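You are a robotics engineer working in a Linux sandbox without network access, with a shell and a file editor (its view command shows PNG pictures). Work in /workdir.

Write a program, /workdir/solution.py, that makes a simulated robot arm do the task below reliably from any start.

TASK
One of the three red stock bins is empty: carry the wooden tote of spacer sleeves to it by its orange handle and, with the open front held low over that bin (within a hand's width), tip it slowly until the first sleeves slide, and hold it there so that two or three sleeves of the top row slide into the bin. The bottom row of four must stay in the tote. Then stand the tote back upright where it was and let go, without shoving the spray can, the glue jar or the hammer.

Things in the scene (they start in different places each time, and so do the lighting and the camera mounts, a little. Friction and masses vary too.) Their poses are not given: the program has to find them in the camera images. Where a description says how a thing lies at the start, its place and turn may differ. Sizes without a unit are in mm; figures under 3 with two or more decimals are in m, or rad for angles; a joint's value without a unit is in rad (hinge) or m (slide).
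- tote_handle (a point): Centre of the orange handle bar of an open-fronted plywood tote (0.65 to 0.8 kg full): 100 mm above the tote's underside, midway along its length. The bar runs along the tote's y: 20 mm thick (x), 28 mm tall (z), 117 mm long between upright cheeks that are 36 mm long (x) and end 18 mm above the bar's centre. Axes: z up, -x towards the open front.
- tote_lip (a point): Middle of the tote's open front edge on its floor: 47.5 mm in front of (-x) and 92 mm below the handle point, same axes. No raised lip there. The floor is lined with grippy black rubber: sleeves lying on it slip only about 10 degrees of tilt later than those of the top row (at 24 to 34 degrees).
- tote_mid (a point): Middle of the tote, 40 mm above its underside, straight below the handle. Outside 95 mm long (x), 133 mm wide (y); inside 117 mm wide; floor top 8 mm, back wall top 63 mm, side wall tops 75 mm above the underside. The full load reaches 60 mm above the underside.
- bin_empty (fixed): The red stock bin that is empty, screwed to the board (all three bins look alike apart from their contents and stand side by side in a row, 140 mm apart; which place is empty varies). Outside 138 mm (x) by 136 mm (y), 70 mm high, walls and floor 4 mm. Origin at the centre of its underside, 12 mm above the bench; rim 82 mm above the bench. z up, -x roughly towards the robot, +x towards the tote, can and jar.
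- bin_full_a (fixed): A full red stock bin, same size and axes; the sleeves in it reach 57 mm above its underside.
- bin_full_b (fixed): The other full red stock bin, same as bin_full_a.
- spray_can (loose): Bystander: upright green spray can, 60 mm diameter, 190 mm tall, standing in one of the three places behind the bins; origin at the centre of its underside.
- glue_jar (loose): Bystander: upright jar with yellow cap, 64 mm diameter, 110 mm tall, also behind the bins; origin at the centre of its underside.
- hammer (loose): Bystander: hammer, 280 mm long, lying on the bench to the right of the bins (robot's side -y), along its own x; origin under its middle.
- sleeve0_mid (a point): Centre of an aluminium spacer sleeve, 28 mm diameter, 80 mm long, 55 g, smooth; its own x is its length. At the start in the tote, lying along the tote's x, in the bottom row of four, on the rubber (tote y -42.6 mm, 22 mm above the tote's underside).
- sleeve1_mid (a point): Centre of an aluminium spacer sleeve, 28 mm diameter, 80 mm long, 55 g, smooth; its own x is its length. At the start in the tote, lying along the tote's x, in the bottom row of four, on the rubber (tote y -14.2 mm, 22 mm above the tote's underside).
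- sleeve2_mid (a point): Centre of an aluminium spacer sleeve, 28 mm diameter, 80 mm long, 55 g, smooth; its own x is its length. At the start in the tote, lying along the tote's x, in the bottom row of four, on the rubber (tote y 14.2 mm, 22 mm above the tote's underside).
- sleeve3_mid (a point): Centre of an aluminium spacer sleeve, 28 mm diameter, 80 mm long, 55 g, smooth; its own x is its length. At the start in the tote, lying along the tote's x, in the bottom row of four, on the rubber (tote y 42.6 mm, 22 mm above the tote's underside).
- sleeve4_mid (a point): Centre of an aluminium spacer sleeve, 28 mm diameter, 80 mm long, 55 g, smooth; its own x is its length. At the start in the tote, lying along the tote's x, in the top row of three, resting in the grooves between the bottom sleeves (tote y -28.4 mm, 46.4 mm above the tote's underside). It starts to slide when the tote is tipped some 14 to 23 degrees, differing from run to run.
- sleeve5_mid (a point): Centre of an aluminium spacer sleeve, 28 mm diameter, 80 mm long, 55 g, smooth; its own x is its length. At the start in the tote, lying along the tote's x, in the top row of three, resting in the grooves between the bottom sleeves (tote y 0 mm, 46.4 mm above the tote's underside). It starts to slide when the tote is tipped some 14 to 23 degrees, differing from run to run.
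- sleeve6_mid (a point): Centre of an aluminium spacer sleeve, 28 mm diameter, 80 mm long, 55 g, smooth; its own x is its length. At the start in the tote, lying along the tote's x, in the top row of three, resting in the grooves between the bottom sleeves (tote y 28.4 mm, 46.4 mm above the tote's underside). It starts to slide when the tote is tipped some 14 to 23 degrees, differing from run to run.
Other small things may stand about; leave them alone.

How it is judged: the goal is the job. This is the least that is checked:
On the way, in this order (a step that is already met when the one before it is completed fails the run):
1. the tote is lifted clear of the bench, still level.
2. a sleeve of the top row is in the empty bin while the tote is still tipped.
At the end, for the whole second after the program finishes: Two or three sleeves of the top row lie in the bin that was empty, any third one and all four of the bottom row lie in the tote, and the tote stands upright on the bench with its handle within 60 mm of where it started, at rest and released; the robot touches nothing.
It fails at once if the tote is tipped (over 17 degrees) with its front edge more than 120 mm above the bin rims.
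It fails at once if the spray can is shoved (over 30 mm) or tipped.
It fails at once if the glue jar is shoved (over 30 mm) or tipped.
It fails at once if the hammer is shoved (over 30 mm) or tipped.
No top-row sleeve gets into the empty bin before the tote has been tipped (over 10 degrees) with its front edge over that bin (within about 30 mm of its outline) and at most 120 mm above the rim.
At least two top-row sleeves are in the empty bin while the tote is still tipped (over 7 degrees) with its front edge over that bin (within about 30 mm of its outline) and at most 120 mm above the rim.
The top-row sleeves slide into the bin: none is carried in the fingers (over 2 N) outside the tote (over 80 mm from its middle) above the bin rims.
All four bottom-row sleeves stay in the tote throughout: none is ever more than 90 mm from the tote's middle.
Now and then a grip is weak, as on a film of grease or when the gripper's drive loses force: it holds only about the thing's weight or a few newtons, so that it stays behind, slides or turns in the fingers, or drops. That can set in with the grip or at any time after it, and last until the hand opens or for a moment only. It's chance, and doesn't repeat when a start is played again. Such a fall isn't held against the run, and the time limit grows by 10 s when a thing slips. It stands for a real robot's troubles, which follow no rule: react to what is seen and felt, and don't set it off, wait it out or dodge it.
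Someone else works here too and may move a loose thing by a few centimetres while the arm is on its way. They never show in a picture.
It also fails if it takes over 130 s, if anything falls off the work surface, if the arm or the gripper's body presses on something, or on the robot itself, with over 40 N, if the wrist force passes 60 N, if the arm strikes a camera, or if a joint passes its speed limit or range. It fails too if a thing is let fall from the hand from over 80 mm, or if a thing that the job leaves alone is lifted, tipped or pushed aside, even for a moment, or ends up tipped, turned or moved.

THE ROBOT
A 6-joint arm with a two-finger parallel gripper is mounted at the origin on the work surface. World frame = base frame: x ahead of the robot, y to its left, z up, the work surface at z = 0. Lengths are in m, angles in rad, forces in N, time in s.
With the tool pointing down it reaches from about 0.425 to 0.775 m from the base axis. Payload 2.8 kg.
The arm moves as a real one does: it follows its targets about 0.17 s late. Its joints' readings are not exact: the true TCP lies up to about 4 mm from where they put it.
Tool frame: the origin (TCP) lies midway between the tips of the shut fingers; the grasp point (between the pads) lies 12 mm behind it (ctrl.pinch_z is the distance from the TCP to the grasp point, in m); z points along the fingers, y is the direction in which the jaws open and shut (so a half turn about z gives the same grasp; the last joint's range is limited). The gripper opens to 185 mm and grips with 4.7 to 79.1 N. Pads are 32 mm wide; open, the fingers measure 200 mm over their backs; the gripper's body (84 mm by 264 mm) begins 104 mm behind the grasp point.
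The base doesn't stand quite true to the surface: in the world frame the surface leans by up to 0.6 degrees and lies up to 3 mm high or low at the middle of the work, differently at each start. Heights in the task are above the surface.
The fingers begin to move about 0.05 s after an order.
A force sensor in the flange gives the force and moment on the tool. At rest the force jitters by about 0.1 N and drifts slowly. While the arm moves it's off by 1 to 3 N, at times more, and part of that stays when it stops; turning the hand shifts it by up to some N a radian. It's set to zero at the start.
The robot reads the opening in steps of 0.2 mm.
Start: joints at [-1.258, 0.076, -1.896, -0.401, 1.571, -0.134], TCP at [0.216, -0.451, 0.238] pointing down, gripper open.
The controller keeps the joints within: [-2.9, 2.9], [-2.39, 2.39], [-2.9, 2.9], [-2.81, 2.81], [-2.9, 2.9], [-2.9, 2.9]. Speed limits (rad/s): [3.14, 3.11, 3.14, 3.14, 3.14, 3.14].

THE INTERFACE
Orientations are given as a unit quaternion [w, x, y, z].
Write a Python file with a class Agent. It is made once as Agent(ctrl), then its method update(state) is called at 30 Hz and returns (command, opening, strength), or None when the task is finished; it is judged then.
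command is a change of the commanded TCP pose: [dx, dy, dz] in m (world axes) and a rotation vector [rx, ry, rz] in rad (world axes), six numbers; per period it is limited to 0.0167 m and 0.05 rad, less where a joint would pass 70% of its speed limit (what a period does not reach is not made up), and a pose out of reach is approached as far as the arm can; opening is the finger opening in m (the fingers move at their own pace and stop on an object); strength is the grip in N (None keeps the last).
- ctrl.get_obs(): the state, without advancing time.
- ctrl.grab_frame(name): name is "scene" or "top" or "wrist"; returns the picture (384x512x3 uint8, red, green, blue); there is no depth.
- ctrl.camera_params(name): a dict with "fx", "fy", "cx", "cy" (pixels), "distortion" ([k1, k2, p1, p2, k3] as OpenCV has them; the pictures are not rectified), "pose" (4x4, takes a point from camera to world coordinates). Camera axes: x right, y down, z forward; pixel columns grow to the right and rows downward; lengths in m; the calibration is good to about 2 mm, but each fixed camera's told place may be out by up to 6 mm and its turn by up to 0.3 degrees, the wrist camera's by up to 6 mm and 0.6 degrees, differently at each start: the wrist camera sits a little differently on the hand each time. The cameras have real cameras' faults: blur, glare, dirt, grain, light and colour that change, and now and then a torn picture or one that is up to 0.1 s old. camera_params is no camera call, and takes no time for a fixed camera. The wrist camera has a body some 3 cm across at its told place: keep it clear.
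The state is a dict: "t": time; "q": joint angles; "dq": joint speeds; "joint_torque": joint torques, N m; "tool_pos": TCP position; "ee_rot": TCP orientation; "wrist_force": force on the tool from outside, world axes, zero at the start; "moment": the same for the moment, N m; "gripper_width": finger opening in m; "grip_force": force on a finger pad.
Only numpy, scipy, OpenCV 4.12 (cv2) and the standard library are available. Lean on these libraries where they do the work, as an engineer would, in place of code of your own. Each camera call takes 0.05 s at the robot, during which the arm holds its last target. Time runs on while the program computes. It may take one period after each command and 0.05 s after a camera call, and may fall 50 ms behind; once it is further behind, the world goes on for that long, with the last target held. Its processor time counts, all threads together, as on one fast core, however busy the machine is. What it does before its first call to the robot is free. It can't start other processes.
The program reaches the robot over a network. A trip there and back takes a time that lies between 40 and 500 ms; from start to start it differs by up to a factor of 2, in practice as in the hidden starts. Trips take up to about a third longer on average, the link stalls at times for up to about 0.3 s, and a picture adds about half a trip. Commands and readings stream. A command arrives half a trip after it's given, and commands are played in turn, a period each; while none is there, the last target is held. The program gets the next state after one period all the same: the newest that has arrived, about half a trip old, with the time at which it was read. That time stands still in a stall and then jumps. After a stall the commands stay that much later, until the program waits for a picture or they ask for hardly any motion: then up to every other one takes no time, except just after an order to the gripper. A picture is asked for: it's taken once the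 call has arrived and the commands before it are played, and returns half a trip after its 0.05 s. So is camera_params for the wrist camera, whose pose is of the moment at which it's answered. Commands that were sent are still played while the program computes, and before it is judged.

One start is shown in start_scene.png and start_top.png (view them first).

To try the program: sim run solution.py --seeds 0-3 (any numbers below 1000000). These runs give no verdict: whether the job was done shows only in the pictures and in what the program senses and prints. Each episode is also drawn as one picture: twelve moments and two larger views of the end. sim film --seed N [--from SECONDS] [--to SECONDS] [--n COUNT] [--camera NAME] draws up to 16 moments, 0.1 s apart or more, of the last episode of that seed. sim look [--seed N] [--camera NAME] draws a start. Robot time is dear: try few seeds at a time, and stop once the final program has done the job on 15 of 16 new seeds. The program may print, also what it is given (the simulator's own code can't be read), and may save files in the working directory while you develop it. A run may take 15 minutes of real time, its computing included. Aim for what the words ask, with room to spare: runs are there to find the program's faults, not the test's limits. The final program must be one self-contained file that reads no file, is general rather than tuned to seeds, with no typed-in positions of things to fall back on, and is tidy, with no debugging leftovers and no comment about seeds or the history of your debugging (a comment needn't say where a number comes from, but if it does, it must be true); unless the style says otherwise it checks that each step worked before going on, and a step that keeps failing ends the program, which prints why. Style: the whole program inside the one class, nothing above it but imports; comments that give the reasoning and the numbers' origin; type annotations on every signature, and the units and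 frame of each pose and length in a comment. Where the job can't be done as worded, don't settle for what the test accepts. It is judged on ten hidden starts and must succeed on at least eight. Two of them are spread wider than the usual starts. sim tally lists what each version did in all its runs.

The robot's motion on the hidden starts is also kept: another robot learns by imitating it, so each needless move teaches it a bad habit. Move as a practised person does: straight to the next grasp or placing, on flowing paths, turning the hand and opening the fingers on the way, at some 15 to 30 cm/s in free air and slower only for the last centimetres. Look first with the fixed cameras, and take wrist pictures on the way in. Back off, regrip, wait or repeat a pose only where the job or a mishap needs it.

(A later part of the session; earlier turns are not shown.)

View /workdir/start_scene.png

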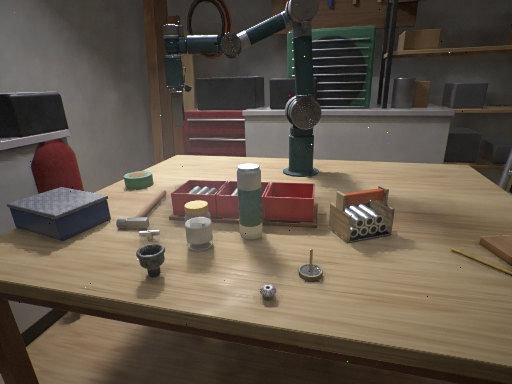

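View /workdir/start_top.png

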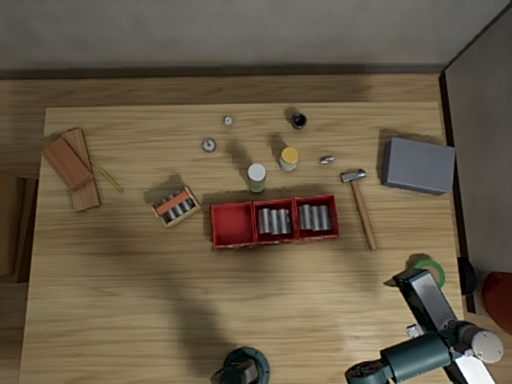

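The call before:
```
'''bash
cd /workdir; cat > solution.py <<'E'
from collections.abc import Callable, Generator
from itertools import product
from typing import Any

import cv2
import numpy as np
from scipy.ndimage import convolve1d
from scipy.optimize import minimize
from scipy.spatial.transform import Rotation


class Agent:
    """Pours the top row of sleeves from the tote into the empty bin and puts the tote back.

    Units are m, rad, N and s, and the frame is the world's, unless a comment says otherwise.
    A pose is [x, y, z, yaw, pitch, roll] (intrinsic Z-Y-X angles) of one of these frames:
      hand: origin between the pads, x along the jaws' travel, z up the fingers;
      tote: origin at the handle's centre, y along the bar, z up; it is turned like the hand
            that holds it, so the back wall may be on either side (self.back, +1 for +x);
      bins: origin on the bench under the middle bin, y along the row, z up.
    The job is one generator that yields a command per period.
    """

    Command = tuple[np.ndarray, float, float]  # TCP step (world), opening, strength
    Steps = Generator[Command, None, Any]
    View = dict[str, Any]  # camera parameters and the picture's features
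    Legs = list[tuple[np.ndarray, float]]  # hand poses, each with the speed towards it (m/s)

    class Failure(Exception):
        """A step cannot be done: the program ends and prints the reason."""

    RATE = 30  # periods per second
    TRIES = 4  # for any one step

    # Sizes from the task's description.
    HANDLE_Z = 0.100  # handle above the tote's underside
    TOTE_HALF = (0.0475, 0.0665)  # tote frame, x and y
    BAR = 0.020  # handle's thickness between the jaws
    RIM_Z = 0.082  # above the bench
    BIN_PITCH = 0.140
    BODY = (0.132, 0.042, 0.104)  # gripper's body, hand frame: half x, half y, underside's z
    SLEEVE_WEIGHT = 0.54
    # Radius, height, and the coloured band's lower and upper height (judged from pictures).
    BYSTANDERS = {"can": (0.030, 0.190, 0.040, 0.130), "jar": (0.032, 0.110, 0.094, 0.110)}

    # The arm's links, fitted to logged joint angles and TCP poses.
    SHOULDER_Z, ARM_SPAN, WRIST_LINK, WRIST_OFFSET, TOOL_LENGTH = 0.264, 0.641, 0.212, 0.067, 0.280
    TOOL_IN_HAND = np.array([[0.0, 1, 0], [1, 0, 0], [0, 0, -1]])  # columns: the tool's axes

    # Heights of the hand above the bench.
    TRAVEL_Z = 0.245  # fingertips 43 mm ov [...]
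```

View /workdir/m.png

```text
0 | bins [ 0.44 -0.116 0. -0.12 0. 0. ] q 0.79 [-0.02 0.29 -0.02] | can [ 0.615 -0.181] 0.152 band 0.144 | jar [ 0.645 -0.166] 0.239 band 0.209 | tote [ 0.642 0.104 0.1 -0.232 0. 0. ] q 0.58 | vote 6.7 | vote 59.9 front 166 1.09s [[0.015, 0.012], [-0.015, -0.006]]
1 | bins [0.423 0.028 0. 0.099 0. 0. ] q 0.82 [-0.04 -0.03 0.28] | can [ 0.703 -0.047] 0.159 band 0.112 | jar [ 0.643 -0.187] 0.182 band 0.098 | tote [ 0.613 0.07 0.1 -2.504 0. 0. ] q 0.70 | vote -21.9 | vote -141.9 front 216 0.95s [[-0.03, -0.012], [0.006, -0.003]]
2 | bins [ 0.458 0.1 0. -0.099 0. 0. ] q 0.74 [-0.02 -0.02 0.24] | can [ 0.633 -0.01 ] 0.269 band 0.207 | jar [0.658 0.205] 0.287 band 0.227 | tote [ 0.613 -0.252 0.1 -2.461 0. 0. ] q 0.69 | vote -11.4 | vote -254.9 front 218 0.76s [[-0.006, 0.0], [-0.015, 0.006]]
3 | bins [ 0.423 -0.069 0. 0.014 0. 0. ] q 0.80 [ 0.3 -0.03 -0.03] | can [ 0.663 -0.134] 0.183 band 0.182 | jar [ 0.648 -0.149] 0.286 band 0.216 | tote [ 0.615 0. 0.1 -1.916 0. 0. ] q 0.70 | vote 17.1 | vote -36.2 front 250 0.72s [[-0.015, -0.009], [-0.003, 0.006]]
4 | bins [ 0.427 0.032 0. -0.104 0. 0. ] q 0.82 [0.01 0.34 0. ] | can [0.562 0.012] 0.174 band 0.149 | jar [0.627 0.027] 0.206 band 0.148 | tote [ 0.65 0.143 0.1 -1.554 0. 0. ] q 0.77 | vote -13.0 | vote -1.2 front 270 0.84s [[-0.009, -0.006], [-0.015, -0.006]]
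5 | bins [ 0.437 0.071 0. -0.055 0. 0. ] q 0.81 [ 0.26 -0.03 -0.03] | can [0.532 0.046] 0.194 band 0.192 | jar [0.702 0.221] 0.265 band 0.190 | tote [ 0.617 0.053 0.1 -1.787 0. 0. ] q 0.77 | vote -15.4 | vote -53.7 front 257 0.95s [[0.006, 0.006], [-0.024, 0.003]]
6 | bins [ 0.48 -0.083 0. -0.027 0. 0. ] q 0.82 [0.32 0.02 0.02] | can [0.67 0.007] 0.190 band 0.124 | jar [ 0.71 -0.158] 0.229 band 0.153 | tote [ 0.676 0.161 0.1 -0.035 0. 0. ] q 0.64 | vote 62.1 | vote 189.0 front 178 0.95s [[-0.009, -0.0], [-0.012, -0.003]]
7 | bins [ 0.502 0.081 0. -0.066 0. 0. ] q 0.78 [-0.01 0.32 -0.01] | can [0.707 0.171] 0.257 band 0.193 | jar [ 0.647 -0.179] 0.183 band 0.103 | tote [ 0.671 0. 0.1 -0.248 0. 0. ] q 0.62 | vote 25.0 | vote -55.6 front 345 0.89s [[-0.012, 0.003], [-0.012, -0.006]]
8 | bins [ 0.451 -0.072 0. 0.064 0. 0. ] q 0.80 [-0.01 0.33 -0.02] | can [ 0.606 -0.112] 0.195 band 0.184 | jar [ 0.651 -0.222] 0.199 band 0.113 | tote [ 0.667 -0.092 0.1 -1.593 0. 0. ] q 0.68 | vote 12.4 | vote -6.5 front 88 0.76s [[-0.003, 0.009], [0.006, 0.0]]
9 | bins [0.471 0.046 0. 0.064 0. 0. ] q 0.78 [0.27 0. 0. ] | can [0.676 0.031] 0.251 band 0.203 | jar [0.641 0.221] 0.180 band 0.122 | tote [ 0.579 -0.246 0.1 -1.38 0. 0. ] q 0.69 | vote 4.8 | vote -16.6 front 280 0.87s [[-0.012, -0.003], [-0.03, 0.003]]
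10 | bins [ 0.461 0.02 0. -0.098 0. 0. ] q 0.80 [0.01 0.01 0.32] | can [ 0.666 -0.02 ] 0.225 band 0.163 | jar [ 0.691 -0.19 ] 0.223 band 0.122 | tote [ 0.654 0.181 0.1 -0.023 0. 0. ] q 0.66 | vote 47.8 | vote 164.6 front 178 0.91s [[-0.015, 0.003], [-0.009, 0.0]]
11 | bins [ 0.417 -0.111 0. -0.122 0. 0. ] q 0.69 [-0.01 -0.02 0.13] | can [0.577 0.079] 0.133 band 0.086 | jar [ 0.702 -0.156] 0.193 band 0.132 | tote [ 0.614 0.129 0.1 -2.616 0. 0. ] q 0.79 | vote -32.6 | vote -122.7 front 210 0.88s [[0.018, 0.003], [-0.003, -0.003]]
12 | bins [ 0.449 0.029 0. -0.081 0. 0. ] q 0.78 [0.01 0.34 0.01] | can [0.769 0.134] 0.136 band 0.077 | jar [0.634 0.214] 0.259 band 0.184 | tote [ 0.637 -0.07 0.1 -0.637 0. 0. ] q 0.66 | vote -10.4 | vote -42.0 front 323 0.77s [[-0.003, 0.0], [0.0, 0.003]]
13 | bins [ 0.495 -0.047 0. -0.059 0. 0. ] q 0.76 [-0.01 0.29 -0.01] | can [ 0.645 -0.012] 0.300 band 0.234 | jar [ 0.645 -0.187] 0.268 band 0.189 | tote [ 0.575 0.285 0.1 -0.129 0. 0. ] q 0.61 | vote 7.3 | vote 26.8 front 172 0.89s [[-0.015, -0.003], [-0.009, 0.0]]
14 | bins [0.427 0.09 0. 0.09 0. 0. ] q 0.79 [-0.03 -0.03 0.27] | can [0.602 0.11 ] 0.144 band 0.126 | jar [0.737 0.205] 0.234 band 0.161 | tote [ 0.638 0.103 0.1 -1.418 0. 0. ] q 0.68 | vote -25.2 | vote -1.2 front 278 0.98s [[-0.012, -0.03], [-0.006, 0.0]]
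15 | bins [ 0.437 -0.033 0. -0.11 0. 0. ] q 0.79 [-0. 0.27 -0. ] | can [0.642 0.197] 0.221 band 0.162 | jar [0.652 0.027] 0.325 band 0.236 | tote [ 0.64 -0.114 0.1 -1.35 0. 0. ] q 0.64 | vote 5.0 | vote -19.1 front 282 1.22s [[-0.006, -0.003], [0.0, -0.003]]
16 | bins [ 0.421 0.025 0. -0.038 0. 0. ] q 0.81 [0.02 0.34 0.02] | can [0.626 0.005] 0.114 band 0.076 | jar [0.636 0.18 ] 0.234 band 0.150 | tote [ 6.120e-01 2.000e-03 1.000e-01 -2.748e+00 0.000e+00 0.000e+00] q 0.62 | vote -55.5 front 202 1.18s [[0.015, 0.006], [0.0, 0.006]]
17 | bins [ 0.415 -0.07 0. -0.041 0. 0. ] q 0.77 [-0.03 -0.03 0.3 ] | can [0.635 0.005] 0.159 band 0.135 | jar [0.7 0.02] 0.253 band 0.175 | tote [ 0.626 0.126 0.1 -1.359 0. 0. ] q 0.76 | vote -3.2 | vote 6.1 front 102 1.24s [[0.0, -0.006], [-0.03, -0.012]]
18 | bins [ 0.453 0.069 0. -0.106 0. 0. ] q 0.81 [-0.01 0.29 -0.01] | can [0.683 0.174] 0.146 band 0.089 | jar [0.698 0.019] 0.215 band 0.127 | tote [ 0.664 -0.149 0.1 -2.694 0. 0. ] q 0.69 | vote -9.1 | vote -183.9 front 205 1.36s [[-0.012, 0.003], [-0.009, 0.0]]
19 | bins [ 0.468 -0.081 0. -0.103 0. 0. ] q 0.81 [0. 0.31 0. ] | can [0.653 0.029] 0.168 band 0.166 | jar [0.688 0.044] 0.220 band 0.173 | tote [ 0.573 0.225 0.1 -0.309 0. 0. ] q 0.70 | vote -18.1 | vote -66.2 front 342 1.34s [[0.018, 0.006], [-0.021, -0.009]]
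20 | bins [ 0.458 -0.043 0. 0.007 0. 0. ] q 0.80 [ 0.26 -0.03 -0.03] | can [0.613 0.012] 0.248 band 0.196 | jar [ 0.713 -0.168] 0.185 band 0.108 | tote [ 0.569 0.274 0.1 -2.156 0. 0. ] q 0.72 | vote 45.6 | vote -9.5 front 56 1.07s [[-0.006, -0.003], [-0.012, -0.003]]
21 | bins [ 0.446 0.027 0. -0.1 0. 0. ] q 0.81 [0.03 0.3 0.03] | can [ 0.681 -0.228] 0.126 band 0.086 | jar [0.696 0.212] 0.098 band 0.073 | tote [ 0.637 -0.002 0.1 -0.723 0. 0. ] q 0.56 | vote 4.6 | vote 73.0 front 138 1.04s [[-0.015, -0.009], [-0.015, -0.003]]
22 | bins [ 0.445 -0.088 0. 0.032 0. 0. ] q 0.58 [-0.01 -0.01 0.14] | can [ 0.705 -0.488] 0.140 band 0.092 | jar [ 0.69 -0.203] 0.214 band 0.138 | tote [ 0.685 0.029 0.1 -0.5 0. 0. ] q 0.67 | vote 1.2 | vote 120.0 front 151 1.08s [[-0.018, -0.018], [0.0, 0.003]]
23 | bins [ 0.432 -0.104 0. -0.099 0. 0. ] q 0.82 [0.01 0.33 0.01] | can [ 0.587 -0.054] 0.188 band 0.181 | jar [ 0.657 -0.039] 0.293 band 0.235 | tote [0.675 0.092 0.1 0.012 0. 0. ] q 0.66 | vote 59.0 | vote 271.8 front 180 1.10s [[-0.006, -0.003], [-0.015, 0.0]]
24 | bins [ 0.514 -0.08 0. 0.002 0. 0. ] q 0.74 [-0.01 -0.01 0.32] | can [ 0.669 -0.045] 0.292 band 0.226 | jar [ 0.684 -0.155] 0.278 band 0.199 | tote [ 0.607 0.235 0.1 -1.63 0. 0. ] q 0.62 | vote 21.9 | vote 0.1 front 86 1.13s [[-0.003, -0.006], [-0.003, -0.009]]
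25 | bins [ 0.415 -0.063 0. -0.026 0. 0. ] q 0.81 [0.01 0.01 0.3 ] | can [0.655 0.017] 0.207 band 0.147 | jar [0.7 0.177] 0.150 band 0.089 | tote [ 0.597 -0.237 0.1 -2.937 0. 0. ] q 0.63 | vote -2.3 | vote 223.2 front 11 1.24s [[-0.03, -0.009], [-0.021, -0.03]]
26 | bins [0.45 0.061 0. 0.033 0. 0. ] q 0.82 [-0.03 -0.03 0.32] | can [0.675 0.161] 0.243 band 0.183 | jar [0.64 0.016] 0.344 band 0.231 | tote [ 0.64 -0.115 0.1 -1.521 0. 0. ] q 0.65 | vote -20.1 | vote -45.9 front 272 1.10s [[0.003, 0.006], [0.012, 0.006]]
27 | bins [ 0.444 -0.103 0. -0.035 0. 0. ] q 0.82 [0.02 0.02 0.35] | can [ 0.669 -0.003] 0.285 band 0.215 | jar [ 0.689 -0.188] 0.276 band 0.198 | tote [ 0.581 0.207 0.1 -1.75 0. 0. ] q 0.66 | vote -28.7 | vote -2.8 front 259 1.18s [[-0.018, -0.0], [-0.003, 0.0]]
```

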